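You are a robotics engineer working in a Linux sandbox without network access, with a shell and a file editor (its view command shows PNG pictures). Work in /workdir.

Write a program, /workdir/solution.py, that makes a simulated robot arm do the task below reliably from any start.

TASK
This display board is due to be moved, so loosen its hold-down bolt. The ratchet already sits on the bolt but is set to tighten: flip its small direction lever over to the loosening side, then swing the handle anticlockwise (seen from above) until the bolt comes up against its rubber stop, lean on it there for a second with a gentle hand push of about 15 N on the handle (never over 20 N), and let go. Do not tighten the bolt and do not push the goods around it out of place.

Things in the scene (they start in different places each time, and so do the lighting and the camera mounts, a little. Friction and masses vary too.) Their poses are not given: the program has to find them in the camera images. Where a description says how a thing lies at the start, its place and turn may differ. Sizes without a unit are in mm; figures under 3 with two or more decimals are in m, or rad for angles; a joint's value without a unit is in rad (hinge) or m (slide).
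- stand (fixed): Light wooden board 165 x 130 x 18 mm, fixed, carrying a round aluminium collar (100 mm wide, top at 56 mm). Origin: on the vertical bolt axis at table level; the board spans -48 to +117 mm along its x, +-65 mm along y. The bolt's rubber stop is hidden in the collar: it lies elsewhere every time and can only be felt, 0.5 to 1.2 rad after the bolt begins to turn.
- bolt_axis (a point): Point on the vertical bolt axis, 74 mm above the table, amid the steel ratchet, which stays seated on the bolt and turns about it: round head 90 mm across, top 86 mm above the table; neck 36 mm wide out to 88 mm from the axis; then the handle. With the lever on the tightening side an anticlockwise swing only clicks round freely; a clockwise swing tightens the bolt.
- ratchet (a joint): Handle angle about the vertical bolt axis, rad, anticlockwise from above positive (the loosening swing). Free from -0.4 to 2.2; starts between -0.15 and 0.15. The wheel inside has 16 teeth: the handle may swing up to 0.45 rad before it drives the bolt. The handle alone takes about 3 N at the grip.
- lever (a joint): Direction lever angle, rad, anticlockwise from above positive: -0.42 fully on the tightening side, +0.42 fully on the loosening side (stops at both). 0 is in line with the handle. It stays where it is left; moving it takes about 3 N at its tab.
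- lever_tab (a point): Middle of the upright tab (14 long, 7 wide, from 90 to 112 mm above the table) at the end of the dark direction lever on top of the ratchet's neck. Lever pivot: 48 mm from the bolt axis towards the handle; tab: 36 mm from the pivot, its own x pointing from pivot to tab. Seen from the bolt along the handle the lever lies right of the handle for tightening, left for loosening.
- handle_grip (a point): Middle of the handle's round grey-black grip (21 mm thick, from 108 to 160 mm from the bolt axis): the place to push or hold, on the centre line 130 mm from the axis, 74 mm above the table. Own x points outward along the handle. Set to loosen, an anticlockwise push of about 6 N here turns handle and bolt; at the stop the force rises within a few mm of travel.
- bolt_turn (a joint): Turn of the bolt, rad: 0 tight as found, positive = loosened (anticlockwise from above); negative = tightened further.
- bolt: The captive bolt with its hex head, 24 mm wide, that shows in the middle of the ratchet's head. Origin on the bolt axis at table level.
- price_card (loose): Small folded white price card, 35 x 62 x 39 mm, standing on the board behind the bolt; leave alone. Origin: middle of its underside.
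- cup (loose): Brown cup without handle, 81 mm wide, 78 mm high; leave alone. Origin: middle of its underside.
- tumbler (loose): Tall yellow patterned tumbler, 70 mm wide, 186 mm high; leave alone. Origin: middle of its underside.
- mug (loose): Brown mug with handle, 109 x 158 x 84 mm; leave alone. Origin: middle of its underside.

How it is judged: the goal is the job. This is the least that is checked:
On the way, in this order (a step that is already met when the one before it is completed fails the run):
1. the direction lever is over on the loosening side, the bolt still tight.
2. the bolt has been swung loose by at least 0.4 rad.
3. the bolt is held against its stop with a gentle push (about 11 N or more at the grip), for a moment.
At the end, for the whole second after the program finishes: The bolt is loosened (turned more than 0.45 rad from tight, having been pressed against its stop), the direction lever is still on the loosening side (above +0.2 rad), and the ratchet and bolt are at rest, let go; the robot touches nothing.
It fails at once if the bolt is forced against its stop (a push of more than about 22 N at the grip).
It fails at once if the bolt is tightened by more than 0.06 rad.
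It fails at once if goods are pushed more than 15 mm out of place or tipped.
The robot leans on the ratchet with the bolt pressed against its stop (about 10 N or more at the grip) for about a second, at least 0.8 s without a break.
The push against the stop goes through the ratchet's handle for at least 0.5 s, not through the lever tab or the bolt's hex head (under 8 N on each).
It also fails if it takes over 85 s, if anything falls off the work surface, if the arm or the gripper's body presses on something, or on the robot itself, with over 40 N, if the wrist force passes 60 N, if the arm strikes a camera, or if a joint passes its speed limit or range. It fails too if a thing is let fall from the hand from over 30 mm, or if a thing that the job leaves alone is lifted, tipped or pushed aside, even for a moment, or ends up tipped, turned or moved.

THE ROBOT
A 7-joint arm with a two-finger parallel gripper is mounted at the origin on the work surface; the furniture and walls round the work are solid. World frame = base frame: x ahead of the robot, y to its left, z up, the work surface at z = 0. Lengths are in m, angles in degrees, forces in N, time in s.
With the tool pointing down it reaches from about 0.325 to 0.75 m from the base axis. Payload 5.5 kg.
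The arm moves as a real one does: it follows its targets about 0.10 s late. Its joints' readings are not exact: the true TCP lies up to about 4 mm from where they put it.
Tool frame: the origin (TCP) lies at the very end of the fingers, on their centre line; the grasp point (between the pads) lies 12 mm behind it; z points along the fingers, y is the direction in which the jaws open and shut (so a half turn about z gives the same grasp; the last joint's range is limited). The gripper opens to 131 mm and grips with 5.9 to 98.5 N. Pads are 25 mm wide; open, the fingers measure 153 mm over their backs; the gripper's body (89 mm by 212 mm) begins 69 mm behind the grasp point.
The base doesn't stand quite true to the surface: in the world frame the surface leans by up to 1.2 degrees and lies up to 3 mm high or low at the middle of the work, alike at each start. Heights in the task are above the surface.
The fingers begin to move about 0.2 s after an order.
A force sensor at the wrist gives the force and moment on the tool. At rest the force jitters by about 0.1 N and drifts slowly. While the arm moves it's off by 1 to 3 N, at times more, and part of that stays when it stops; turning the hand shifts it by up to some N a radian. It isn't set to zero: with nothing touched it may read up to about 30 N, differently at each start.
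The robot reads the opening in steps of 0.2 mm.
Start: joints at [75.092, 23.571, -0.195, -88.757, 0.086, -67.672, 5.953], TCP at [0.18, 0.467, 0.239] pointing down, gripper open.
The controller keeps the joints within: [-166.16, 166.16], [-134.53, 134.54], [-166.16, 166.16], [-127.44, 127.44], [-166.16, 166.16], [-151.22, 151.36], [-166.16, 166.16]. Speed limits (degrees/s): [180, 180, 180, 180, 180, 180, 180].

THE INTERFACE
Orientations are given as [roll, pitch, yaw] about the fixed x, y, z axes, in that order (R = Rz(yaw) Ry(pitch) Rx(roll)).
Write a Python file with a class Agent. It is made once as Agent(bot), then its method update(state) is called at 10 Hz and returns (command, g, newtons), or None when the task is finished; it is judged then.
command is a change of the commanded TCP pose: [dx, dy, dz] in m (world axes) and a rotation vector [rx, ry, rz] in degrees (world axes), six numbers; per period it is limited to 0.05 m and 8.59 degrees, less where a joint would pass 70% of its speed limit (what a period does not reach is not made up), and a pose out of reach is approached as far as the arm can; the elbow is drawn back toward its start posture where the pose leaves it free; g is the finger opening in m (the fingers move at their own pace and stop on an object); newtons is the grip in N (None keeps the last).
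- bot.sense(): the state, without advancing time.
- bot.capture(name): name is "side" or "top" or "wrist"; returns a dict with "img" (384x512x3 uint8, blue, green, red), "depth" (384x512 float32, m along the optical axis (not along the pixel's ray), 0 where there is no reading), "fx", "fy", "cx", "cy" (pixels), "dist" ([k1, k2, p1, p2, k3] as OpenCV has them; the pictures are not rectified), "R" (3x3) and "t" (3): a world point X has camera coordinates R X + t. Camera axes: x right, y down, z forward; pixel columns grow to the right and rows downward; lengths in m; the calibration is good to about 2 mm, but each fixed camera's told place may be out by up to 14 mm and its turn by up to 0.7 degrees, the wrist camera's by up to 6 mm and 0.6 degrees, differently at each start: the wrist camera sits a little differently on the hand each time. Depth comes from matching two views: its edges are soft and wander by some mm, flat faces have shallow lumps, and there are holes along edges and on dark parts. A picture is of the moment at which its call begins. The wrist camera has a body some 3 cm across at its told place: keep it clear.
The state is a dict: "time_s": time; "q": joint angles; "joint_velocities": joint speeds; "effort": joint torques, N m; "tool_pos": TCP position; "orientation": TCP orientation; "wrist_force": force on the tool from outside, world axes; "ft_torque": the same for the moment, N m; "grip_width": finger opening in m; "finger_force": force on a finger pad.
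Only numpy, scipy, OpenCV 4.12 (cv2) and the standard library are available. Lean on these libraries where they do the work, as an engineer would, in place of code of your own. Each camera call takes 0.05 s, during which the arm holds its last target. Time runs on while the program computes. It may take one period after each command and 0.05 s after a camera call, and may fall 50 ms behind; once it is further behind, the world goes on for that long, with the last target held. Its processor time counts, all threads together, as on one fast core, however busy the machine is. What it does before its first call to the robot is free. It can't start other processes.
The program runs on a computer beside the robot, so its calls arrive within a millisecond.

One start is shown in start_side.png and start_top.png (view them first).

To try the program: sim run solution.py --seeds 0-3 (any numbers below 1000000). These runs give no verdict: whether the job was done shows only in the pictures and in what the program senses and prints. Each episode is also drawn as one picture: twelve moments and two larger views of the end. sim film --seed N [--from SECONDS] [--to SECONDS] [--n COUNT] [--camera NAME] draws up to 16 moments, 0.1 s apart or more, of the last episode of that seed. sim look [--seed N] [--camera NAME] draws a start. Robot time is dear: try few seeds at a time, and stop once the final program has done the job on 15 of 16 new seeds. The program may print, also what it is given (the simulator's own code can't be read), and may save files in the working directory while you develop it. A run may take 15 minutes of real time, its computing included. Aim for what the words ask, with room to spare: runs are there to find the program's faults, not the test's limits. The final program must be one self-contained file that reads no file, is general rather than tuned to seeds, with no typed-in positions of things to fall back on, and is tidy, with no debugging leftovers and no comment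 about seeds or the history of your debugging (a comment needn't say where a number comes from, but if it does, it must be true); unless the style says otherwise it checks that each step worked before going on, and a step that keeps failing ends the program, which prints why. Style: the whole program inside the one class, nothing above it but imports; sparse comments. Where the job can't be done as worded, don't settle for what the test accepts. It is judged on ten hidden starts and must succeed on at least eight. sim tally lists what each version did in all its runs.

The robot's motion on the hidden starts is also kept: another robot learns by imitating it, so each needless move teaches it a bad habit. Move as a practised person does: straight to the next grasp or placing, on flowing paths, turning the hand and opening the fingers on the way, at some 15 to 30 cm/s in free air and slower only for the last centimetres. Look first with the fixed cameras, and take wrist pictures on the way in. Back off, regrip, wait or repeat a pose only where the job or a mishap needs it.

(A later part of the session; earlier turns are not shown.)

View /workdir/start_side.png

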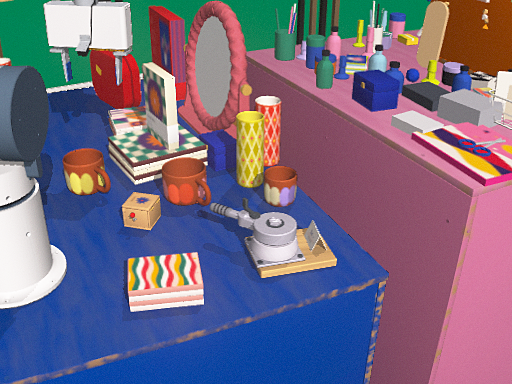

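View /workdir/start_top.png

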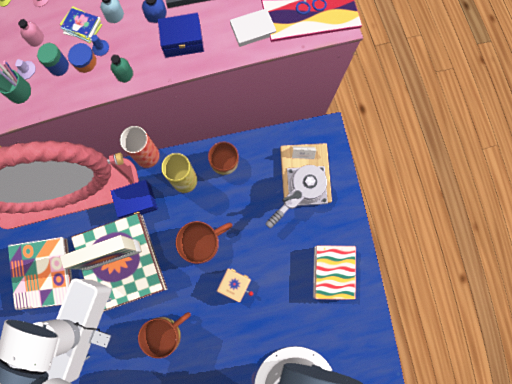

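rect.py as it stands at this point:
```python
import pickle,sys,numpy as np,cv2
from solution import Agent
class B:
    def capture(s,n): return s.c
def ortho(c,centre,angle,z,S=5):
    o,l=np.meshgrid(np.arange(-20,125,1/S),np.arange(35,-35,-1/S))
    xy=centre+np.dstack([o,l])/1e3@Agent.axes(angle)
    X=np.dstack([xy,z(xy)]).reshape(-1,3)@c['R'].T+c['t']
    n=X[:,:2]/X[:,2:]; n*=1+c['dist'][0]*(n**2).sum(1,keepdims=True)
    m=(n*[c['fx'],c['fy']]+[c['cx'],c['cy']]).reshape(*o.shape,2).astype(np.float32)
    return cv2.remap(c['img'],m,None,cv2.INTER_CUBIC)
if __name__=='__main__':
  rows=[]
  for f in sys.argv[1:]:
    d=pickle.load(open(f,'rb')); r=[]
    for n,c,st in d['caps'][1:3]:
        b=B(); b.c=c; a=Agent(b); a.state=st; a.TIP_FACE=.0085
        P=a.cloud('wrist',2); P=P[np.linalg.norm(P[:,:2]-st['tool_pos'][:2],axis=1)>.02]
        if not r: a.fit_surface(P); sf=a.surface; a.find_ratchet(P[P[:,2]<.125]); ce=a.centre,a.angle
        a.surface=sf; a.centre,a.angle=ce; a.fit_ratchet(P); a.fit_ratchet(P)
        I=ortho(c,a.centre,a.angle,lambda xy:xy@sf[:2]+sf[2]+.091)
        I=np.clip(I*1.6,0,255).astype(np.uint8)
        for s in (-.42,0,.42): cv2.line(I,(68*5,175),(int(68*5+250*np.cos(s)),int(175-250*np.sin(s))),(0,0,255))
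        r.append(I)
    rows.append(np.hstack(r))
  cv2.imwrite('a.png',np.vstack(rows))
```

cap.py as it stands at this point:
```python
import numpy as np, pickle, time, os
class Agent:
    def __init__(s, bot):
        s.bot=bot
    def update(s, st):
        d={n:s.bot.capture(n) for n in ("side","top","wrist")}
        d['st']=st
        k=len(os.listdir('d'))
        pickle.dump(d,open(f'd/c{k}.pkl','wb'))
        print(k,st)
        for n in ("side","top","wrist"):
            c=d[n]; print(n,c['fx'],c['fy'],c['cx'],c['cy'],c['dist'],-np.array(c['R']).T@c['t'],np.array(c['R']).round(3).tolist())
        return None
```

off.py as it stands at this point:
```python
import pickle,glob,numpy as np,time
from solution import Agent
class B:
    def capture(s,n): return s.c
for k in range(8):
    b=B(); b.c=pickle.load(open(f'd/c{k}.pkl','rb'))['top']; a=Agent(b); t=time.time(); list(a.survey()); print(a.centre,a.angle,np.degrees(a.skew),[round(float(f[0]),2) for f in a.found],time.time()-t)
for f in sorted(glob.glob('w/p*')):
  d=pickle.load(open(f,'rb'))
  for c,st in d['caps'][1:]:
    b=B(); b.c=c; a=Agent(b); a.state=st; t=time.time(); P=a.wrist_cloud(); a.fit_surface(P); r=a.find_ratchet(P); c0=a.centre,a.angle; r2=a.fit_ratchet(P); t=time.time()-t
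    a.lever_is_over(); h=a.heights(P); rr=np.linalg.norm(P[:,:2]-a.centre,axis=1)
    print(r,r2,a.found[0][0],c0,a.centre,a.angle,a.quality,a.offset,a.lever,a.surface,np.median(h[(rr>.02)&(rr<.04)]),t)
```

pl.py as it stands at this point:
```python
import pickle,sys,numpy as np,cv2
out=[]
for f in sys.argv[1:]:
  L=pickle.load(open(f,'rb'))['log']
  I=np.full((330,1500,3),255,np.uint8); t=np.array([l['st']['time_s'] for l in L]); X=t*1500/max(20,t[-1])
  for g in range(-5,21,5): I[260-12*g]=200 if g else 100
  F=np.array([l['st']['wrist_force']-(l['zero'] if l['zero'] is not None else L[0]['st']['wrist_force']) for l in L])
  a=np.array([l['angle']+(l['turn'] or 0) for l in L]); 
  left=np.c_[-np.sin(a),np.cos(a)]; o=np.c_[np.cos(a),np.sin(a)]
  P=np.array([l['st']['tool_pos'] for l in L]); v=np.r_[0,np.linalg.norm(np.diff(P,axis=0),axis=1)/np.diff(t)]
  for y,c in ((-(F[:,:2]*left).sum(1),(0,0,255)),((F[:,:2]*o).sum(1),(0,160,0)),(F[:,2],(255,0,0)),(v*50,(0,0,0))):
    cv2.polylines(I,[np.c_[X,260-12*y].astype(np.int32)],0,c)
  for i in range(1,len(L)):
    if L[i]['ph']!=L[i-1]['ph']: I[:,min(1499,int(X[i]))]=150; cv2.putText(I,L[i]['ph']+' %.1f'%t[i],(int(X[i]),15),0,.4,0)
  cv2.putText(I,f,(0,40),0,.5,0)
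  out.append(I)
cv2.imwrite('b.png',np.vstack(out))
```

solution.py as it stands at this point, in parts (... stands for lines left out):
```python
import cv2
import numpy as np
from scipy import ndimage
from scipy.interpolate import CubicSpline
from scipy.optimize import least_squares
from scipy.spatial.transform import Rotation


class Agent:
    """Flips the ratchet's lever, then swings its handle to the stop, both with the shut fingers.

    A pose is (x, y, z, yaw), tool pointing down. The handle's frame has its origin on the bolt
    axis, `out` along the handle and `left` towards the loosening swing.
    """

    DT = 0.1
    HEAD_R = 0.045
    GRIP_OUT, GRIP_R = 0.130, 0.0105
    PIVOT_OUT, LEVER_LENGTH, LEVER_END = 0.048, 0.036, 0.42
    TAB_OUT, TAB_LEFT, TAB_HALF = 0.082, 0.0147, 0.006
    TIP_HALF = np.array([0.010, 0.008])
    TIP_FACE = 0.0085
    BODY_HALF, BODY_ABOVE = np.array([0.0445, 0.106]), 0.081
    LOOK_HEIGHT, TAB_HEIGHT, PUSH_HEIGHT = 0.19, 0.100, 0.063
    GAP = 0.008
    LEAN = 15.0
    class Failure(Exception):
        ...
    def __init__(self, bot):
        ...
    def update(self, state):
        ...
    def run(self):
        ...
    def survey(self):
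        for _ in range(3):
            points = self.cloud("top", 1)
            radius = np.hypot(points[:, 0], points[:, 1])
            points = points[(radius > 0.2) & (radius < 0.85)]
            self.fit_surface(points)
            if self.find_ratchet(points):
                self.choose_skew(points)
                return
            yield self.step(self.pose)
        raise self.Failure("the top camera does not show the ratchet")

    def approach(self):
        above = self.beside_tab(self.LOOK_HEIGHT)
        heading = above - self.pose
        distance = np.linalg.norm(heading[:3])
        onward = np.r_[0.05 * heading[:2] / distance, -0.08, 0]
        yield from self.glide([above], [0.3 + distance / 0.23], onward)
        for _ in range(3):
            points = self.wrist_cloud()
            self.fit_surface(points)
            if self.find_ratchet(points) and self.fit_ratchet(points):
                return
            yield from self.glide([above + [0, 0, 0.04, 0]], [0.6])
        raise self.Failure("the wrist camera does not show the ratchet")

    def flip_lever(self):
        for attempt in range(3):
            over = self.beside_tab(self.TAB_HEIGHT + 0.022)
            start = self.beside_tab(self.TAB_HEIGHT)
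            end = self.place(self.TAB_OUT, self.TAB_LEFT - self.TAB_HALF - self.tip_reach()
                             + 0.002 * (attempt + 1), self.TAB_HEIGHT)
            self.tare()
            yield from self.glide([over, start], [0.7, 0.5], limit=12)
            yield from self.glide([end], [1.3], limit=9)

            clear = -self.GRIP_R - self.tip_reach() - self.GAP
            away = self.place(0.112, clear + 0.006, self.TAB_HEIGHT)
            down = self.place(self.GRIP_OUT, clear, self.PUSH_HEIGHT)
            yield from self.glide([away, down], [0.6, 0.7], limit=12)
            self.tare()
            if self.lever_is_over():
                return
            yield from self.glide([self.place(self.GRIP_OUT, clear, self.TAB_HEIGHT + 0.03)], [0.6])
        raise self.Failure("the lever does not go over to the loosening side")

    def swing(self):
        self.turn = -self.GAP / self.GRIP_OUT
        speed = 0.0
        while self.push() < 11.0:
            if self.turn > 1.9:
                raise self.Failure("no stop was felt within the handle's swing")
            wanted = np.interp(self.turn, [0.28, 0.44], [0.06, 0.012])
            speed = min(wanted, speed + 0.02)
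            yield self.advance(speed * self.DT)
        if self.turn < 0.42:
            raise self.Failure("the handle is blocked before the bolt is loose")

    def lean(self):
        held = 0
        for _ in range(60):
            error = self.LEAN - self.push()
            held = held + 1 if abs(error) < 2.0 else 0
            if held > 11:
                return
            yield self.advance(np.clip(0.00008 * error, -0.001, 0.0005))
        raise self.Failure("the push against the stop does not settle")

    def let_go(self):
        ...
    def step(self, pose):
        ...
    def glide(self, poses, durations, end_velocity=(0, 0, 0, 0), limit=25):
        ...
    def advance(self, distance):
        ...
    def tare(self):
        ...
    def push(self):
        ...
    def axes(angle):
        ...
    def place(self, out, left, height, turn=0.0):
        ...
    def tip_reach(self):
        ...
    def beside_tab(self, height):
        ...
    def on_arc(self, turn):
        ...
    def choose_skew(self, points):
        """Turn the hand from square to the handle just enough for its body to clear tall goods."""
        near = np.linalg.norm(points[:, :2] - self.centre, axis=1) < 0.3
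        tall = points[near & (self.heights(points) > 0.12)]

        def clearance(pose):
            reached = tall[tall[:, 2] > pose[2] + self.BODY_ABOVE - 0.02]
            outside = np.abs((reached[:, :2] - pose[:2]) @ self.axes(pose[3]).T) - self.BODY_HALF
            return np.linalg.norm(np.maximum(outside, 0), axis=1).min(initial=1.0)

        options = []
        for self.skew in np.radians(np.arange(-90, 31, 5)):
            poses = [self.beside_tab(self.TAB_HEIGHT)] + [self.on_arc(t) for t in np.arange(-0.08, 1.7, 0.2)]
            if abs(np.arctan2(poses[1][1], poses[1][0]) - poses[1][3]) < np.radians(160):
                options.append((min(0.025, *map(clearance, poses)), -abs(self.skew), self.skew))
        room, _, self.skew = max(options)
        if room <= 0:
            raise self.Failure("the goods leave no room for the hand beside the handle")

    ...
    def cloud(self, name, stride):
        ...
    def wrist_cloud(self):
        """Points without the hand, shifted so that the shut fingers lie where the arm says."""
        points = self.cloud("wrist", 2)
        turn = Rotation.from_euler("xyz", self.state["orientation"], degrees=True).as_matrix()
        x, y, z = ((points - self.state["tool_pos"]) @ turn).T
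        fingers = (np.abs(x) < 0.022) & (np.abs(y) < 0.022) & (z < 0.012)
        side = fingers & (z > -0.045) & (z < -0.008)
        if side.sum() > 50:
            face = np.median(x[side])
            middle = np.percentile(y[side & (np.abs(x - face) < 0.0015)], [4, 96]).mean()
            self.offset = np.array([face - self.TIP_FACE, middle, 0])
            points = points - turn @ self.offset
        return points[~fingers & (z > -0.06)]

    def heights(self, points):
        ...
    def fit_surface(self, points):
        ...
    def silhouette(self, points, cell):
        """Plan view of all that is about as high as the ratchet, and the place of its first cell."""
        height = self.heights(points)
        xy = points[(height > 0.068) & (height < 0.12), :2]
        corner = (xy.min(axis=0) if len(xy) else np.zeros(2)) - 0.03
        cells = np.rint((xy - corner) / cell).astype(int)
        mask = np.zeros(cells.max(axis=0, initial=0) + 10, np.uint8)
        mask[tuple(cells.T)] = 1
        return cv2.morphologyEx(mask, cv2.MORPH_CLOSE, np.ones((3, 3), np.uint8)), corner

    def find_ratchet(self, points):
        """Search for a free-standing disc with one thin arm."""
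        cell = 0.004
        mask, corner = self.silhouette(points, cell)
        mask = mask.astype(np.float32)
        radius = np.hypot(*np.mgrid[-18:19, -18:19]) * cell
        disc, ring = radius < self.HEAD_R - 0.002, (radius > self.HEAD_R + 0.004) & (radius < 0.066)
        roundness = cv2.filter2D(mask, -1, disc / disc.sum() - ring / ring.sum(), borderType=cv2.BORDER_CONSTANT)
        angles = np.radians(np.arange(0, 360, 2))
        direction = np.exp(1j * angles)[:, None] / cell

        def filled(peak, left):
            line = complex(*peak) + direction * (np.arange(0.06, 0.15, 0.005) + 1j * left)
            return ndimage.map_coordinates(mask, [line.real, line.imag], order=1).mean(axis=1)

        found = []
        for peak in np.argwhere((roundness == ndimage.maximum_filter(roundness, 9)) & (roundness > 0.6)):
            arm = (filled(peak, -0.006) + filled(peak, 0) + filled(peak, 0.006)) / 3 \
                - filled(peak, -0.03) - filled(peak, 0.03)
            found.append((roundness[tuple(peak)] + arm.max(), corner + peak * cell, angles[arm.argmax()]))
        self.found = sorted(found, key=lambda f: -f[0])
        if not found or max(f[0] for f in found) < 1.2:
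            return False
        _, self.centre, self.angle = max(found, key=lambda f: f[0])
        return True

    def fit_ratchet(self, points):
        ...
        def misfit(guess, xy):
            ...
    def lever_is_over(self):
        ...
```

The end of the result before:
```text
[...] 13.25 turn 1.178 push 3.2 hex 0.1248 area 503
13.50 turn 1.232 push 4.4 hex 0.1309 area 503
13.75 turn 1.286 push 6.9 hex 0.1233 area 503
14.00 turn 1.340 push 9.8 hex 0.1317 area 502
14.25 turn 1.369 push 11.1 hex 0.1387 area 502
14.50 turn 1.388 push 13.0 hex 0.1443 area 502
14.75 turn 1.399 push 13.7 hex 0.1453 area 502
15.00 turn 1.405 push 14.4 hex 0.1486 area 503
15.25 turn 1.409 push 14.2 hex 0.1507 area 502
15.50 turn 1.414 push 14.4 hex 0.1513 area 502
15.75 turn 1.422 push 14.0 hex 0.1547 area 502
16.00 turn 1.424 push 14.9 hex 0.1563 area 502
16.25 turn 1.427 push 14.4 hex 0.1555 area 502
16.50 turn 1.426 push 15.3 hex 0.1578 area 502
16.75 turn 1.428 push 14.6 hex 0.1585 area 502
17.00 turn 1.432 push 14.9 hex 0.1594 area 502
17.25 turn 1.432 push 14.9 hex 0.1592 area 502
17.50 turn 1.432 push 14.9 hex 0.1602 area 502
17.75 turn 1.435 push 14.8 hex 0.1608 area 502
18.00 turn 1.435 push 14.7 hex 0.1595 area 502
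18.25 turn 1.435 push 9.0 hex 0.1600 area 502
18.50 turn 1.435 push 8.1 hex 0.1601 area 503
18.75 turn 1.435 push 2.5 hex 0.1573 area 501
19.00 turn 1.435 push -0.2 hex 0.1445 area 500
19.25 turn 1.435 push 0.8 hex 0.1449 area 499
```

```bash
cd /workdir; cat > hh.py <<'E'
import pickle,glob,numpy as np,cv2
from rect import *
T=[]
for f in sorted(glob.glob('w/p*')):
    d=pickle.load(open(f,'rb')); c,st=d['caps'][1]
    b=B(); b.c=c; a=Agent(b); a.state=st; P=a.wrist_cloud(); a.fit_surface(P); h=a.heights(P)
    k=(P[:,0]<.44)&(h>.02)&(h<.12)
    for n,m in (('book',k&(P[:,1]<.06)&(P[:,1]<d['c'][1]-.02)),('box',k&(P[:,0]<.4)&(P[:,1]>.07)&(P[:,1]<.18))):
        if m.sum()>30: print(f,n,m.sum(),np.percentile(h[m],[50,90,99]).round(4))
E
python3 hh.py
```

```text
w/p549_94.pkl book 756 [0.0401 0.05   0.0512]
w/p549_94.pkl box 1427 [0.0562 0.0574 0.0588]
w/p557_-65.pkl book 2945 [0.0497 0.0507 0.0517]
w/p578_-26.pkl book 2889 [0.0497 0.0508 0.0532]
```

```bash
cd /workdir; cat > solution.py <<'E'
import cv2
import numpy as np
from scipy import ndimage
from scipy.interpolate import CubicSpline
from scipy.optimize import least_squares
from scipy.spatial.transform import Rotation


class Agent:
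    """Flips the ratchet's lever, then swings its handle to the stop, both with the shut fingers.

    A pose is (x, y, z, yaw), tool pointing down. The handle's frame has its origin on the bolt
    axis, `out` along the handle and `left` towards the loosening swing.
    """

    DT = 0.1
    HEAD_R = 0.045
    GRIP_OUT, GRIP_R = 0.130, 0.0105
    PIVOT_OUT, LEVER_LENGTH = 0.048, 0.036
    TAB_OUT, TAB_LEFT, TAB_HALF = 0.081, 0.0147, 0.006
    TIP_HALF, TIP_FACE = np.array([0.010, 0.008]), 0.0085
    BODY_HALF, BODY_ABOVE = np.array([0.0445, 0.106]), 0.081
    LOOK_HEIGHT, TAB_HEIGHT, PUSH_HEIGHT = 0.19, 0.101, 0.067
    GAP = 0.008
    LEAN = 15.0

    class Failure(Exception):
        pass

    def __init__(self, bot):
        self.bot = bot
        self.state = None
        self.forces = []
        self.rays = {}
        self.pose, self.velocity = None, np.zeros(4)
        self.surface = self.centre = self.angle = self.zero = None
        self.camera_offset = None
        self.skew = self.turn = 0.0
        self.give = np.zeros(2)
        self.script = self.run()

    def update(self, state):
        self.state = state
        self.forces.append(np.array(state["wrist_force"]))
        try:
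            return next(self.script, None)
        except self.Failure as why:
            print(f"Stopped: {why}.")
            return None

    # The job

    def run(self):
        self.pose = np.r_[self.state["tool_pos"], np.radians(self.state["orientation"][2])]
        yield from self.survey()
        yield from self.approach()
        try:
            yield from self.flip_lever()
            yield from self.swing()
            yield from self.lean()
            yield from self.ease_off()
        except self.Failure:
            yield from self.withdraw()
            raise
        yield from self.withdraw()
        if np.linalg.norm(self.load()) > 5:
            raise self.Failure("the hand is not free after letting go")
        print("Done: leaned on the stop and let go.")

    def survey(self):
        for _ in range(3):
            points, colours = self.cloud("top", 1)
            radius = np.hypot(points[:, 0], points[:, 1])
            in_reach = (radius > 0.2) & (radius < 0.85)
            grey = colours.min(axis=1) > 0.5 * colours.max(axis=1)
            self.fit_surface(points[in_reach])
            if self.find_ratchet(points[in_reach & grey]):
                self.choose_skew(points)
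                return
            yield self.step(self.pose)
        raise self.Failure("the top camera does not show the ratchet")

    def approach(self):
        above = self.beside_tab(self.LOOK_HEIGHT)
        heading = above - self.pose
        distance = np.linalg.norm(heading[:3])
        onward = np.r_[0.03 * heading[:2] / distance, -0.09, 0]
        yield from self.glide([above], [0.3 + distance / 0.23], onward)
        for _ in range(3):
            points = self.wrist_cloud()
            self.fit_surface(points)
            if self.find_ratchet(points) and self.fit_ratchet(points):
                return
            yield from self.glide([above + [0, 0, 0.04, 0]], [0.6])
        raise self.Failure("the wrist camera does not show the ratchet")

    def flip_lever(self):
        clear = -self.GRIP_R - self.tip_reach() - self.GAP
        touch = -self.TAB_HALF - self.tip_reach()
        for overtravel in (0.002, 0.004, 0.006):
            self.tare()
            over, start = self.beside_tab(self.TAB_HEIGHT + 0.022), self.beside_tab(self.TAB_HEIGHT)
            if not (yield from self.glide([over, start], [0.6, 0.5], self.leftwards(0.02), limit=10)):
                raise self.Failure("the fingers met something on their way down to the lever")
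            middle = self.place(self.TAB_OUT + 0.003, touch, self.TAB_HEIGHT)
            end = self.place(self.TAB_OUT, touch + self.TAB_LEFT + overtravel, self.TAB_HEIGHT)
            yield from self.glide([middle, end], [0.6, 0.7], limit=10)

            away = self.place(0.112, clear + 0.006, self.TAB_HEIGHT)
            down = self.place(self.GRIP_OUT, clear, self.PUSH_HEIGHT)
            if not (yield from self.glide([away, down], [0.6, 0.7], self.leftwards(0.01), limit=15)):
                raise self.Failure("the fingers met something on their way down to the handle")
            self.tare()
            if self.lever_is_over():
                return
            yield from self.glide([self.place(self.GRIP_OUT, clear, self.TAB_HEIGHT + 0.035)], [0.7])
        raise self.Failure("the lever does not go over to the loosening side")

    def swing(self):
        # The ratchet may skip a tooth under load, so only a firm push counts as the stop.
        self.turn = -self.GAP / self.GRIP_OUT
        while self.push() < self.LEAN - 1.5:
            if self.turn > 2.25 or self.state["time_s"] > 60:
                raise self.Failure("no stop was felt within the handle's swing")
            yield self.press()
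        if self.turn < 0.45:
            raise self.Failure("the handle is blocked before the bolt is loose")

    def lean(self):
        held = 0
        for _ in range(80):
            held = held + 1 if abs(self.push() - self.LEAN) < 2.5 else 0
            if held * self.DT > 1.25:
                return
            yield self.press()
        raise self.Failure("the push against the stop does not settle")

    def ease_off(self):
        for _ in range(15):
            if self.push() < 2.5:
                return
            yield self.advance(-0.04)

    def withdraw(self):
        back = self.leftwards(-1.0)
        clear, up = self.pose + 0.009 * back + [0, 0, 0.004, 0], self.pose + 0.015 * back + [0, 0, 0.07, 0]
        yield from self.glide([clear, up], [0.3, 0.6])
        yield self.step(self.pose)

    # Motion and touch

    def step(self, pose):
        change = pose - self.pose
        self.pose, self.velocity = pose, change / self.DT
        return np.r_[change[:3], 0, 0, np.degrees(change[3])], 0.0, 20.0

    def glide(self, poses, durations, end_velocity=(0, 0, 0, 0), limit=None):
        """Flow through the poses; False if the force on the hand passed `limit` on the way."""
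        times = np.r_[0, np.cumsum(durations)]
        path = CubicSpline(times, [self.pose, *poses], bc_type=((1, self.velocity), (1, end_velocity)))
        for t in np.linspace(0, times[-1], round(times[-1] / self.DT) + 1)[1:]:
            yield self.step(path(t))
            if limit and np.linalg.norm(self.load()) > limit:
                self.velocity = np.zeros(4)
                return False
        return True

    def press(self):
        """Swing on, the slower the nearer the push is to the wanted one."""
        error = self.LEAN - self.push()
        top_speed = np.interp(self.turn, [0.3, 0.45], [0.055, 0.04])
        return self.advance(np.clip(0.0045 * error, -0.03, top_speed))

    def advance(self, speed):
        """One period round the bolt, yielding along the handle and upwards so the push stays square."""
        speed = min(speed, self.velocity @ self.leftwards(1.0) + 0.02)
        self.give = np.clip(self.give + 0.00006 * self.load()[[0, 2]], -0.005, 0.005)
        self.turn += speed * self.DT / self.GRIP_OUT
        return self.step(self.on_arc(self.turn))

    def tare(self):
        self.zero = np.median(self.forces[-7:], axis=0)

    def load(self):
        """Force on the hand as (out, left, up)."""
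        force = self.forces[-1] - self.zero
        return np.r_[self.axes(self.angle + self.turn) @ force[:2], force[2]]

    def push(self):
        return -self.load()[1]

    # Geometry

    @staticmethod
    def axes(angle):
        c, s = np.cos(angle), np.sin(angle)
        return np.array([[c, s], [-s, c]])

    def leftwards(self, size):
        return np.r_[size * self.axes(self.angle + self.turn)[1], 0, 0]

    def place(self, out, left, height, turn=0.0):
        angle = self.angle + turn
        xy = self.centre + np.array([out, left]) @ self.axes(angle)
        return np.r_[xy, self.surface @ [*xy, 1] + height, angle - np.pi + self.skew]

    def tip_reach(self):
        return self.TIP_HALF @ np.abs([np.sin(self.skew), np.cos(self.skew)])

    def beside_tab(self, height):
        return self.place(self.TAB_OUT, -self.TAB_LEFT - self.TAB_HALF - self.tip_reach() - self.GAP, height)

    def on_arc(self, turn):
        out, height = self.give + [self.GRIP_OUT, self.PUSH_HEIGHT]
        return self.place(out, -self.GRIP_R - self.tip_reach(), height, turn)

    def choose_skew(self, points):
        """Turn the hand from square to the handle just enough for its body to clear tall goods."""
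        near = np.linalg.norm(points[:, :2] - self.centre, axis=1) < 0.3
        tall = points[near & (self.heights(points) > 0.125)]

        def clearance(pose):
            reached = tall[tall[:, 2] > pose[2] + self.BODY_ABOVE - 0.02]
            outside = np.abs((reached[:, :2] - pose[:2]) @ self.axes(pose[3]).T) - self.BODY_HALF
            return np.linalg.norm(np.maximum(outside, 0), axis=1).min(initial=1.0)

        options = []
        for skew in np.radians(np.arange(-90, 31, 5)):
            self.skew = skew
            poses = [self.beside_tab(self.TAB_HEIGHT)] + [self.on_arc(t) for t in np.arange(-0.08, 2.2, 0.2)]
            last_joint = max(abs(np.arctan2(y, x) - yaw) for x, y, _, yaw in poses)
            if last_joint < np.radians(160):
                options.append((min(0.025, *map(clearance, poses)), -abs(skew), skew))
        room, _, self.skew = max(options, default=(0, 0, 0))
        if room <= 0:
            raise self.Failure("there is no room for the hand beside the handle")

    # Vision

    def cloud(self, name, stride):
        shot = self.bot.capture(name)
        depth = shot["depth"][::stride, ::stride].ravel()
        if name not in self.rays:
            rows, cols = shot["depth"].shape
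            pixels = np.dstack(np.meshgrid(np.arange(0, cols, stride), np.arange(0, rows, stride)))
            matrix = np.array([[shot["fx"], 0, shot["cx"]], [0, shot["fy"], shot["cy"]], [0, 0, 1]])
            flat = cv2.undistortPoints(pixels.reshape(-1, 1, 2).astype(float), matrix, np.array(shot["dist"]))
            self.rays[name] = np.c_[flat[:, 0], np.ones(len(flat))]
        points = (self.rays[name] * depth[:, None] - shot["t"]) @ np.array(shot["R"])
        return points[depth > 0], shot["img"][::stride, ::stride].reshape(-1, 3)[depth > 0]

    def wrist_cloud(self):
        """Points without the hand, shifted so that the shut fingers lie where the arm says."""
        points, _ = self.cloud("wrist", 2)
        tool = Rotation.from_euler("xyz", self.state["orientation"], degrees=True).as_matrix()
        x, y, z = ((points - self.state["tool_pos"]) @ tool).T
        fingers = (np.abs(x) < 0.022) & (np.abs(y) < 0.022) & (z < 0.012)
        if self.camera_offset is None:
            side = fingers & (z > -0.045) & (z < -0.008)
            if side.sum() < 50:
                raise self.Failure("the wrist camera does not show the shut fingers")
            face = np.median(x[side])
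            middle = np.percentile(y[side & (np.abs(x - face) < 0.0015)], [4, 96]).mean()
            self.camera_offset = np.array([face - self.TIP_FACE, middle, 0])
        return points[~fingers & (z > -0.06)] - tool @ self.camera_offset

    def heights(self, points):
        return points[:, 2] - points[:, :2] @ self.surface[:2] - self.surface[2]

    def fit_surface(self, points):
        low = points[np.abs(points[:, 2]) < 0.04][::8]
        design = np.c_[low[:, :2], np.ones(len(low))]
        self.surface = np.array([0, 0, np.median(low[:, 2])])
        for tolerance in (0.015, 0.01, 0.006, 0.004):
            flat = np.abs(self.heights(low)) < tolerance
            self.surface = np.linalg.lstsq(design[flat], low[flat, 2], rcond=None)[0]

    def silhouette(self, points, cell):
        """Plan view of all that is about as high as the ratchet, and the place of its first cell."""
        height = self.heights(points)
        xy = points[(height > 0.066) & (height < 0.12), :2]
        corner = xy.min(axis=0, initial=1.0) - 10 * cell
        cells = np.rint((xy - corner) / cell).astype(int)
        mask = np.zeros(cells.max(axis=0, initial=0) + 10, np.uint8)
        mask[tuple(cells.T)] = 1
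        return cv2.morphologyEx(mask, cv2.MORPH_CLOSE, np.ones((3, 3), np.uint8)), corner

    def find_ratchet(self, points):
        """Search for a free-standing disc with one thin arm."""
        cell = 0.004
        mask, corner = self.silhouette(points, cell)
        mask = mask.astype(np.float32)
        radius = np.hypot(*np.mgrid[-18:19, -18:19]) * cell
        disc, ring = radius < self.HEAD_R - 0.002, (radius > self.HEAD_R + 0.004) & (radius < 0.066)
        roundness = cv2.filter2D(mask, -1, disc / disc.sum() - ring / ring.sum(), borderType=cv2.BORDER_CONSTANT)
        angles = np.radians(np.arange(0, 360, 2))
        direction = np.exp(1j * angles)[:, None] / cell

        def filled(peak, left):
            line = complex(*peak) + direction * (np.arange(0.06, 0.15, 0.005) + 1j * left)
            return ndimage.map_coordinates(mask, [line.real, line.imag], order=1).mean(axis=1)

        found = []
        for peak in np.argwhere((roundness == ndimage.maximum_filter(roundness, 9)) & (roundness > 0.6)):
            arm = np.mean([filled(peak, left) for left in (-0.006, 0, 0.006)], axis=0)
            arm -= filled(peak, -0.03) + filled(peak, 0.03)
            if arm.max() > 0.45:
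                found.append((roundness[tuple(peak)] + arm.max(), corner + peak * cell, angles[arm.argmax()]))
        if found:
            _, self.centre, self.angle = max(found, key=lambda candidate: candidate[0])
        return bool(found)

    def fit_ratchet(self, points):
        """Refine the axis and the handle's angle by fitting the outline, leaving out the lever."""
        cell = 0.0015
        mask, corner = self.silhouette(points[np.linalg.norm(points[:, :2] - self.centre, axis=1) < 0.17], cell)
        mask = ndimage.binary_fill_holes(mask)
        edge = corner + np.argwhere(mask & ~ndimage.binary_erosion(mask)) * cell

        def misfit(guess, xy):
            out, left = self.axes(guess[2]) @ (xy - guess[:2]).T
            return np.min([np.hypot(out, left) - self.HEAD_R,
                           np.hypot(out - np.clip(out, 0, 0.070), left) - 0.018,
                           np.hypot(out - np.clip(out, 0, 0.108), left) - 0.008,
                           np.hypot(out - np.clip(out, 0.116, 0.15), left) - self.GRIP_R], axis=0)

        guess = np.r_[self.centre, self.angle]
        for gate in (0.015, 0.005):
            out = (edge - guess[:2]) @ self.axes(guess[2])[0]
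            used = edge[(np.abs(misfit(guess, edge)) < gate) & (np.abs(out - self.TAB_OUT) > 0.013)]
            if len(used) < 60:
                return False
            fit = least_squares(misfit, guess, args=(used,), loss="cauchy", f_scale=0.0015,
                                x_scale=[1, 1, 10], max_nfev=15)
            guess = fit.x
        if np.median(np.abs(fit.fun)) > 0.002:
            return False
        self.centre, self.angle = guess[:2], guess[2]
        return True

    def lever_angle(self, points):
        out, left = self.axes(self.angle) @ (points[:, :2] - self.centre).T
        height = self.heights(points)
        swept = np.abs(np.hypot(out - self.PIVOT_OUT, left) - self.LEVER_LENGTH) < 0.011
        tab = swept & (out > 0.065) & (height > 0.103) & (height < 0.12)
        return np.median(np.arctan2(left[tab], out[tab] - self.PIVOT_OUT)) if tab.sum() >= 8 else np.nan

    def lever_is_over(self):
        points = self.wrist_cloud()
        self.fit_ratchet(points)
        return self.lever_angle(points) > 0.31
E
cat > dbg.txt <<'E'


import pickle, time
Base=Agent
class Spy:
    def __init__(s,bot): s.bot=bot; s.caps=[]
    def capture(s,n):
        c=s.bot.capture(n); s.caps.append((n,c,s.a.state)); return c
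    def sense(s): return s.bot.sense()
class Agent(Base):
    def __init__(s,bot):
        spy=Spy(bot); spy.a=s; Base.__init__(s,spy); s.log=[]; s.lastn=0; s.lever=None
    def lever_angle(s,p):
        s.lever=round(float(Base.lever_angle(s,p)),3); return s.lever
    def update(s,st):
        t=time.process_time(); r=Base.update(s,st); t=time.process_time()-t
        g=s.script.gi_yieldfrom; ph=g.__name__ if g else 'end'
        z=s.zero is not None
        s.log.append(dict(st=st,ph=ph,pose=s.pose.copy(),turn=s.turn,push=s.push() if z else None,load=s.load() if z else np.zeros(3),zero=s.zero,angle=s.angle,centre=s.centre,cpu=t,give=s.give,surface=s.surface))
        if len(s.bot.caps)>s.lastn:
            s.lastn=len(s.bot.caps)
            print(f"{st['time_s']:.2f} {ph} cpu {t:.3f} c {np.round(s.centre,4)} a {s.angle:.3f} skew {np.degrees(s.skew):.0f} off {None if s.camera_offset is None else np.round(s.camera_offset*1000,1)} lever {s.lever}")
        if r is None:
            L=[l for l in s.log if l['ph']=='lean']
            if L: print('turn',round(L[-1]['turn'],3),'give',np.round(s.give*1e3,1),'lean',np.round([l['push'] for l in L],1).tolist(),'maxF',round(max(np.linalg.norm(l['load']) for l in s.log),1),'end',np.round(s.load(),1))
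            c=s.log[0]['centre']
            pickle.dump(dict(log=s.log,caps=s.bot.caps),open(f'r/{int(c[0]*1000)}_{int(c[1]*1000)}.pkl','wb'))
            print(f'r/{int(c[0]*1000)}_{int(c[1]*1000)}.pkl')
        return r
E
sim run cap.py --seeds 100-123 | grep -c ran; ls d | wc -l
cat > off.py <<'E'
import pickle,glob,numpy as np,time,sys
from solution import Agent
np.set_printoptions(precision=4,suppress=True)
class B:
    def capture(s,n): return s.c
for f in sorted(glob.glob('d/*')):
    b=B(); b.c=pickle.load(open(f,'rb'))['top']; a=Agent(b); t=time.time()
    try: list(a.survey())
    except Exception as e: print(f,'FAIL',repr(e)); continue
    t=time.time()-t
    P,_=a.cloud('top',1); h=a.heights(P); o,l=a.axes(a.angle)@(P[:,:2]-a.centre).T
    oth=P[(h>.06)&(np.hypot(o,l)>.06)&~((o>0)&(o<.175)&(abs(l)<.025))]
    fc=min(np.linalg.norm(oth[:,:2]-a.on_arc(t)[:2],axis=1).min() for t in np.arange(-.07,2.2,.1))
    tall=P[h>.125]; p=a.on_arc(-.07)
    bc=np.linalg.norm(np.maximum(abs((tall[:,:2]-p[:2])@a.axes(p[3]).T)-a.BODY_HALF,0),axis=1).min()
    print(f,a.centre,round(np.degrees(a.angle)),round(np.degrees(a.skew)),f'finger {fc*1e3:.0f} body {bc*1e3:.0f} t {t:.2f}')
for f in ['old/550_94.pkl','old/558_-65.pkl']+glob.glob('r/*'):
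  d=pickle.load(open(f,'rb')); b=B(); a=Agent(b)
  C=[c for c in d['caps'][1:] if 'depth' in c[1]]
  for i,(n,c,st) in enumerate(C):
    b.c=c; a.state=st; P=a.wrist_cloud()
    if not i: a.fit_surface(P); a.find_ratchet(P)
    print(f,a.fit_ratchet(P),a.centre,a.angle,a.lever_angle(P))
E
python3 off.py
```

```text
24
32
d/c0.pkl [ 0.5784 -0.0271] 152 0 finger 72 body 114 t 0.31
d/c1.pkl [ 0.5288 -0.0563] 126 0 finger 25 body 112 t 0.19
d/c10.pkl [0.5312 0.0211] 134 0 finger 72 body 57 t 0.11
d/c11.pkl [0.5724 0.0762] 130 -25 finger 77 body 36 t 0.16
d/c12.pkl [ 0.5789 -0.0371] 138 0 finger 51 body 101 t 0.17
d/c13.pkl [0.5327 0.0559] 112 -5 finger 62 body 30 t 0.21
d/c14.pkl [ 0.5743 -0.0381] 130 0 finger 66 body 118 t 0.20
d/c15.pkl [0.5828 0.0241] 136 0 finger 71 body 56 t 0.26
d/c16.pkl [0.5311 0.0293] 118 -5 finger 58 body 44 t 0.21
d/c17.pkl [ 0.5119 -0.0588] 146 0 finger 106 body 149 t 0.13
d/c18.pkl [0.4955 0.0028] 132 0 finger 49 body 44 t 0.16
d/c19.pkl [ 0.5781 -0.0443] 114 0 finger 62 body 89 t 0.15
d/c2.pkl [ 0.5567 -0.0653] 144 0 finger 147 body 134 t 0.19
d/c20.pkl [0.541  0.1528] 168 -60 finger 44 body 25 t 0.22
d/c21.pkl [ 0.5787 -0.0241] 128 0 finger 79 body 70 t 0.15
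d/c22.pkl [0.5004 0.013 ] 132 0 finger 50 body 64 t 0.21
d/c23.pkl [ 0.576  -0.0869] 140 0 finger 119 body 141 t 0.19
d/c24.pkl [ 0.54  -0.068] 166 0 finger 121 body 227 t 0.13
d/c25.pkl [0.4855 0.0791] 120 -35 finger 53 body 35 t 0.19
d/c26.pkl [0.6043 0.0363] 124 0 finger 132 body 72 t 0.23
d/c27.pkl [0.5957 0.0479] 136 0 finger 126 body 39 t 0.20
d/c28.pkl [0.5483 0.0415] 160 0 finger 58 body 74 t 0.13
d/c29.pkl [ 0.5382 -0.0482] 164 0 finger 115 body 177 t 0.11
d/c3.pkl [0.5529 0.0948] 148 0 finger 58 body 34 t 0.17
d/c30.pkl [0.5443 0.0202] 128 0 finger 96 body 29 t 0.13
d/c31.pkl [0.5818 0.033 ] 150 0 finger 112 body 59 t 0.15
d/c4.pkl [0.5946 0.0273] 134 0 finger 118 body 48 t 0.25
d/c5.pkl [ 0.5891 -0.0028] 126 0 finger 126 body 104 t 0.26
d/c6.pkl [0.5312 0.0616] 118 -35 finger 53 body 19 t 0.18
d/c7.pkl [ 0.5503 -0.0455] 134 0 finger 109 body 122 t 0.12
d/c8.pkl [0.5691 0.0595] 136 0 finger 79 body 29 t 0.15
d/c9.pkl [ 0.5892 -0.0186] 126 0 finger 157 body 90 t 0.23
old/550_94.pkl True [0.5583 0.0766] 2.575160473901416 -0.392700131419216
old/550_94.pkl True [0.5585 0.0777] 2.6034240232992345 0.3740514854182124
old/558_-65.pkl True [ 0.5456 -0.062 ] 2.561937944491702 -0.4188865001808023
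old/558_-65.pkl True [ 0.5449 -0.0617] 2.579701245524091 0.3626491274692526
r/550_94.pkl True [0.5607 0.0787] 2.577309860015928 -0.3641696217088837
r/550_94.pkl True [0.5627 0.0805] 2.5942533888281685 0.40889455198802155
r/558_-65.pkl True [ 0.5496 -0.0606] 2.573869974012705 -0.38139442264118695
r/558_-65.pkl True [ 0.5493 -0.0587] 2.583886457086725 0.39759996967098976
```

```bash
cd /workdir; python3 - <<'E'
import pickle,numpy as np,cv2
from solution import Agent
class B:
    def capture(s,n): return s.c
T=[]
for k in (1,20,25,6,11,18):
    b=B(); c=b.c=pickle.load(open(f'd/c{k}.pkl','rb'))['top']; a=Agent(b); list(a.survey())
    I=cv2.resize(c['img'],None,fx=2,fy=2)
    def pr(X): return (cv2.projectPoints(np.array(X,float),cv2.Rodrigues(c['R'])[0],c['t'],np.array([[c['fx'],0,c['cx']],[0,c['fy'],c['cy']],[0,0,1]]),c['dist'])[0][:,0]*2).astype(np.int32)
    p=a.on_arc(-.07); q=p[:2]+(np.array([[1,1],[1,-1],[-1,-1],[-1,1]])*a.BODY_HALF)@a.axes(p[3])
    cv2.polylines(I,[pr(np.c_[q,[.18]*4])],1,(0,255,0)); cv2.polylines(I,[pr([a.on_arc(t)[:3] for t in np.arange(-.07,2.2,.1)])],0,(0,255,255))
    T.append(I[160:620,260:760])
cv2.imwrite('a.png',np.vstack([np.hstack(T[:3]),np.hstack(T[3:])]))
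E
mv r/* old/ -f --backup=numbered; cat solution.py dbg.txt > dev.py; sim run dev.py --seeds 2-5 | cut -c1-330; python3 pl.py r/*
```

View /workdir/a.png

View /workdir/b.png

```text
seed 2: ran (18.31 s, 0.06 s of it while the program computed)
  peaks (forces smoothed over 0.04 s; joint_speed as a share of its limit): {'wrist_N': 15.14, 'joint_speed': 0.2}
  printed:
    0.00 approach cpu 0.181 c [ 0.5778 -0.0293] a 2.653 skew 0 off None lever None
    2.81 flip_lever cpu 0.053 c [ 0.5636 -0.0321] a 2.682 skew 0 off [-0.9  0.1  0. ] lever None
    6.56 swing cpu 0.032 c [ 0.563  -0.0315] a 2.731 skew 0 off [-0.9  0.1  0. ] lever 0.377
    Done: leaned on the stop and let go.
    turn 2.226 give [3.2 2.7] lean [13.7, 13.8, 13.6, 13.8, 14.4, 14.2, 14.8, 14.3, 14.5, 14.6, 14.4, 14.6] maxF 14.8 end [0.1 0.5 0.3]
    r/577_-29.pkl
seed 3: ran (17.95 s)
  peaks (forces smoothed over 0.04 s; joint_speed as a share of its limit): {'wrist_N': 15.78, 'joint_speed': 0.2}
  printed:
    0.00 approach cpu 0.171 c [ 0.5279 -0.0554] a 2.199 skew 0 off None lever None
    2.75 flip_lever cpu 0.049 c [ 0.52   -0.0439] a 2.160 skew 0 off [ 3.9 -1.2  0. ] lever None
    6.50 swing cpu 0.036 c [ 0.5201 -0.0439] a 2.186 skew 0 off [ 3.9 -1.2  0. ] lever 0.36
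    Done: leaned on the stop and let go.
    turn 2.142 give [2.6 2.4] lean [13.6, 13.6, 13.3, 13.4, 13.3, 13.4, 13.3, 13.5, 14.3, 14.0, 14.5, 14.8] maxF 15.7 end [-0.2 -0.   0.7]
    r/527_-55.pkl
seed 4: ran (16.72 s, 0.07 s of it while the program computed)
  peaks (forces smoothed over 0.04 s; joint_speed as a share of its limit): {'wrist_N': 15.59, 'joint_speed': 0.18}
  printed:
    0.00 approach cpu 0.209 c [ 0.5878 -0.002 ] a 2.164 skew 0 off None lever None
    2.82 flip_lever cpu 0.045 c [ 0.5948 -0.0053] a 2.198 skew 0 off [ 4.5 -0.7  0. ] lever None
    6.57 swing cpu 0.029 c [ 0.596  -0.0049] a 2.240 skew 0 off [ 4.5 -0.7  0. ] lever 0.359
    Done: leaned on the stop and let go.
    turn 1.727 give [ 5.  -0.1] lean [13.9, 13.4, 13.5, 13.2, 13.4, 13.7, 14.3, 14.2, 14.5, 15.2, 14.9, 14.6] maxF 16.1 end [0.6 0.4 1. ]
    r/587_-1.pkl
seed 5: ran (18.34 s, 0.09 s of it while the program computed)
  peaks (forces smoothed over 0.04 s; joint_speed as a share of its limit): {'wrist_N': 14.71, 'joint_speed': 0.18}
  printed:
    0.00 approach cpu 0.248 c [0.5925 0.0266] a 2.339 skew 0 off None lever None
    2.74 flip_lever cpu 0.044 c [0.587  0.0282] a 2.293 skew 0 off [7.5 0.8 0. ] lever None
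    6.49 swing cpu 0.026 c [0.5866 0.0292] a 2.329 skew 0 off [7.5 0.8 0. ] lever 0.35
    Done: leaned on the stop and let go.
    turn 2.076 give [3.4 1.2] lean [13.9, 13.5, 13.8, 13.9, 14.2, 14.2, 14.5, 14.6, 14.9, 14.8, 14.8, 15.0] maxF 15.0 end [-0.1 -0.3  1. ]
    r/592_26.pkl
seed 2 drawn, picture: /workdir/pics/film_45_2.png
seed 3 drawn, picture: /workdir/pics/film_45_3.png
seed 4 drawn, picture: /workdir/pics/film_45_4.png
seed 5 drawn, picture: /workdir/pics/film_45_5.png
4 run
```

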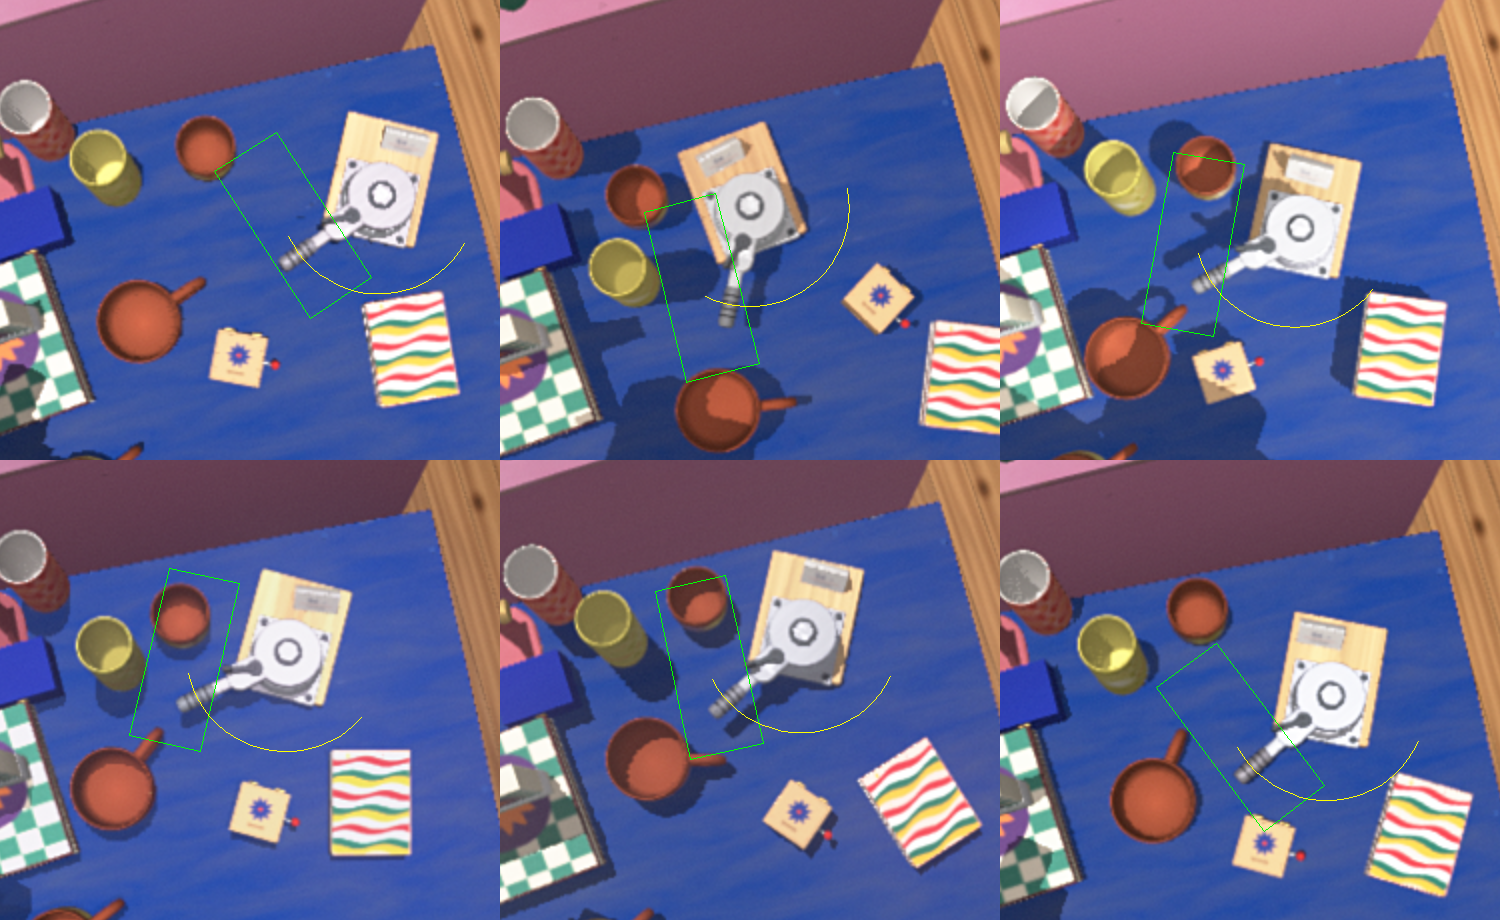

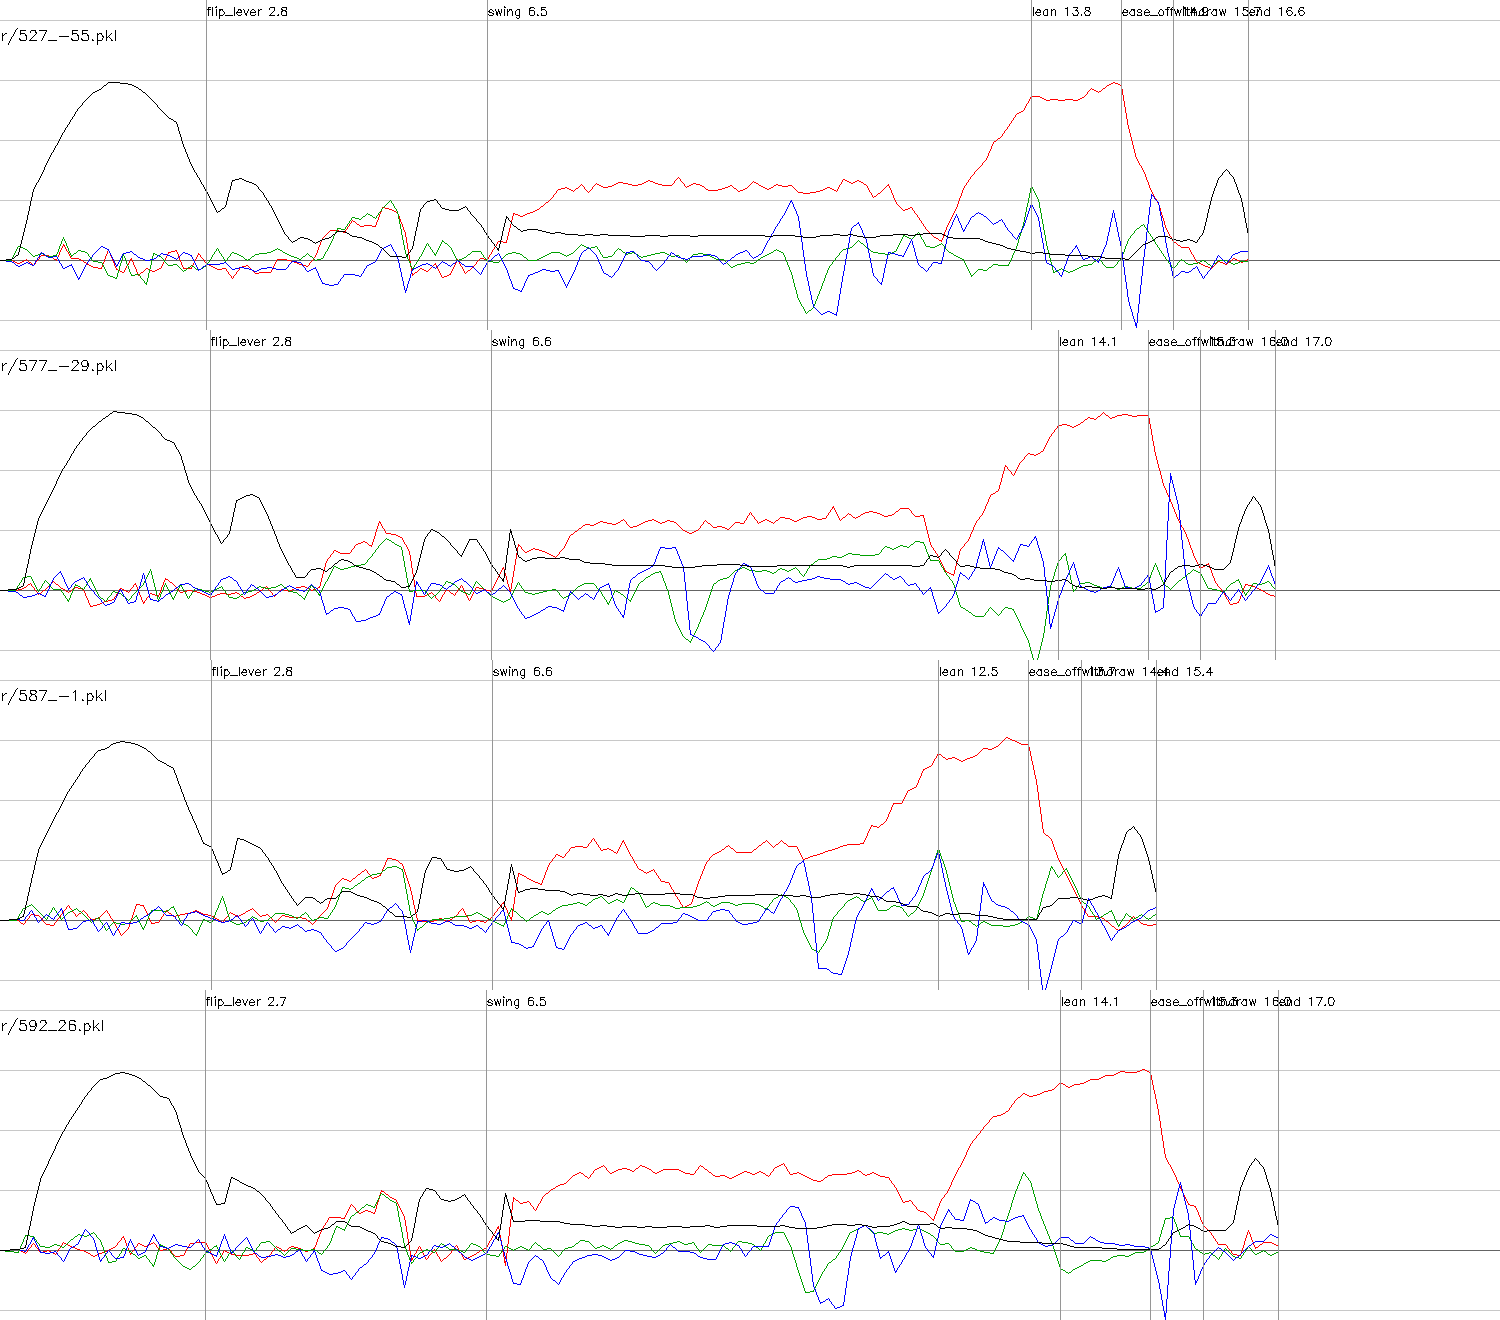

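```bash
cd /workdir; cat > lv.py <<'E'
import pickle,sys,numpy as np,cv2
from rect import *
from scipy import ndimage
def edge(G,p0,ang,s,off,w=2.5):
    # returns direction of a straight edge near the given line
    d=np.exp(1j*ang); t=np.arange(-w,w,.1); z=p0+d*(s[:,None]+1j*(off+t))
    V=ndimage.map_coordinates(G,[(35-z.imag)*5,(z.real+20)*5],order=1); g=np.abs(np.gradient(V,axis=1))**3
    y=(g*t).sum(1)/g.sum(1); k=np.polyfit(s,y,1); return ang+k[0], np.std(y-np.polyval(k,s))
def meas(c,centre,an,sf):
    G=ortho(c,centre,an,lambda xy:xy@sf[:2]+sf[2]+.091).astype(float).mean(2)
    # pivot disc
    sub=G[:, :]; o,l=np.meshgrid(np.arange(-20,125,.2),np.arange(35,-35,-.2))
    return G
d=pickle.load(open(sys.argv[1],'rb')); L={l['st']['time_s']:l for l in d['log']}
for n,c,st in d['caps'][2:]:
    l=L[st['time_s']]
    if not l['turn']: continue
    sf=np.array([.012,-.003,-.0078]); an=l['angle']+l['turn']
    I=ortho(c,l['centre'],an,lambda xy:xy@sf[:2]+sf[2]+.091).astype(float); G=I.mean(2); Bl=I[...,0]-I[...,2]
    o,q=np.meshgrid(np.arange(-20,125,.2),np.arange(35,-35,-.2))
    def ori(G,m,a0):
        g=cv2.GaussianBlur(G,(0,0),4); z=cv2.Sobel(g,-1,1,0)-1j*cv2.Sobel(g,-1,0,1); z=(z*np.exp(-1j*(a0+np.pi/2)))[m]; z=z[abs(np.angle(z*z))<.6]
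        return a0+np.angle((z*z*abs(z)**2).sum())/2
    u=((o-48)+1j*(q-1))*np.exp(-.4j)
    lev=ori(G,(u.real>13)&(u.real<23)&(u.imag>0)&(u.imag<9),.4)
    sh=ori(I[...,2],(o>92)&(o<104)&(abs(q)<14),0)
    sh2=ori(I[...,2],(o>45)&(o<62)&(q>13)&(q<22),0)
    print(f"turn {l['turn']:.3f} push {l['push']:.1f} lever {lev:.3f} shank {sh:.3f} neck {sh2:.3f} rel {lev-sh:.3f}")
E
python3 lv.py old/diag558*.pkl | awk 'NR%2'; python3 lv.py old/diag550*.pkl | awk 'NR%2'
```

```text
turn 0.031 push 1.6 lever 0.346 shank -0.021 neck -0.008 rel 0.367
turn 0.308 push 6.8 lever 0.152 shank -0.097 neck 0.162 rel 0.249
turn 0.444 push 6.1 lever 0.342 shank -0.012 neck -0.043 rel 0.354
turn 0.500 push 6.0 lever 0.339 shank -0.005 neck -0.067 rel 0.343
turn 0.555 push 5.9 lever 0.324 shank -0.004 neck -0.010 rel 0.329
turn 0.610 push 6.0 lever 0.325 shank -0.001 neck 0.009 rel 0.326
turn 0.666 push 5.3 lever 0.357 shank -0.008 neck 0.009 rel 0.365
turn 0.721 push 5.7 lever 0.369 shank -0.008 neck -0.017 rel 0.377
turn 0.777 push 5.8 lever 0.355 shank -0.010 neck 0.023 rel 0.365
turn 0.832 push 6.0 lever 0.357 shank -0.010 neck 0.024 rel 0.367
turn 0.887 push 6.1 lever 0.358 shank -0.014 neck 0.020 rel 0.371
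turn 0.943 push 5.6 lever 0.349 shank -0.015 neck 0.017 rel 0.364
turn 0.998 push 4.7 lever 0.351 shank -0.011 neck 0.001 rel 0.362
turn 1.054 push 4.0 lever 0.354 shank -0.011 neck 0.010 rel 0.365
turn 1.109 push 3.2 lever 0.358 shank -0.011 neck 0.017 rel 0.369
turn 1.164 push 2.4 lever 0.382 shank -0.002 neck 0.030 rel 0.385
turn 1.220 push 4.0 lever 0.400 shank -0.005 neck 0.023 rel 0.406
turn 1.275 push 6.8 lever 0.389 shank -0.010 neck 0.001 rel 0.399
turn 1.330 push 8.9 lever 0.379 shank -0.023 neck -0.002 rel 0.402
turn 1.386 push 10.5 lever 0.365 shank -0.032 neck -0.028 rel 0.397
turn 1.423 push 12.5 lever 0.385 shank -0.031 neck -0.068 rel 0.416
turn 1.459 push 14.2 lever 0.378 shank -0.036 neck -0.073 rel 0.415
turn 1.485 push 15.9 lever 0.379 shank -0.035 neck -0.065 rel 0.414
turn 0.031 push 0.2 lever 0.180 shank -0.000 neck -0.104 rel 0.180
turn 0.308 push 4.7 lever 0.313 shank -0.087 neck -0.092 rel 0.399
turn 0.444 push 5.5 lever 0.175 shank -0.018 neck 0.163 rel 0.193
turn 0.500 push 5.6 lever 0.167 shank -0.008 neck -0.047 rel 0.175
turn 0.555 push 5.4 lever 0.187 shank -0.008 neck -0.011 rel 0.196
turn 0.610 push 5.3 lever 0.154 shank 0.001 neck -0.071 rel 0.154
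turn 0.666 push 5.3 lever 0.168 shank -0.009 neck 0.011 rel 0.177
turn 0.721 push 5.5 lever 0.248 shank -0.005 neck 0.003 rel 0.253
turn 0.777 push 4.9 lever 0.357 shank -0.003 neck 0.002 rel 0.359
turn 0.832 push 5.4 lever 0.278 shank 0.004 neck -0.012 rel 0.274
turn 0.887 push 5.1 lever 0.299 shank 0.003 neck -0.015 rel 0.296
turn 0.943 push 4.8 lever 0.429 shank -0.002 neck 0.052 rel 0.431
turn 0.998 push 4.5 lever 0.399 shank -0.003 neck 0.154 rel 0.402
turn 1.054 push 4.3 lever 0.425 shank -0.011 neck -0.289 rel 0.437
turn 1.109 push 4.7 lever 0.424 shank -0.016 neck -0.268 rel 0.440
turn 1.164 push 4.6 lever 0.294 shank -0.028 neck -0.274 rel 0.322
turn 1.220 push 4.9 lever 0.319 shank -0.025 neck -0.104 rel 0.344
turn 1.275 push 4.3 lever 0.377 shank -0.031 neck -0.064 rel 0.409
turn 1.330 push 4.4 lever 0.402 shank -0.030 neck -0.062 rel 0.432
turn 1.386 push 3.8 lever 0.392 shank -0.019 neck -0.042 rel 0.410
turn 1.441 push 2.4 lever 0.433 shank -0.018 neck -0.198 rel 0.451
turn 1.497 push 0.6 lever 0.430 shank -0.023 neck -0.190 rel 0.453
turn 1.552 push 2.7 lever 0.220 shank -0.038 neck -0.192 rel 0.258
```

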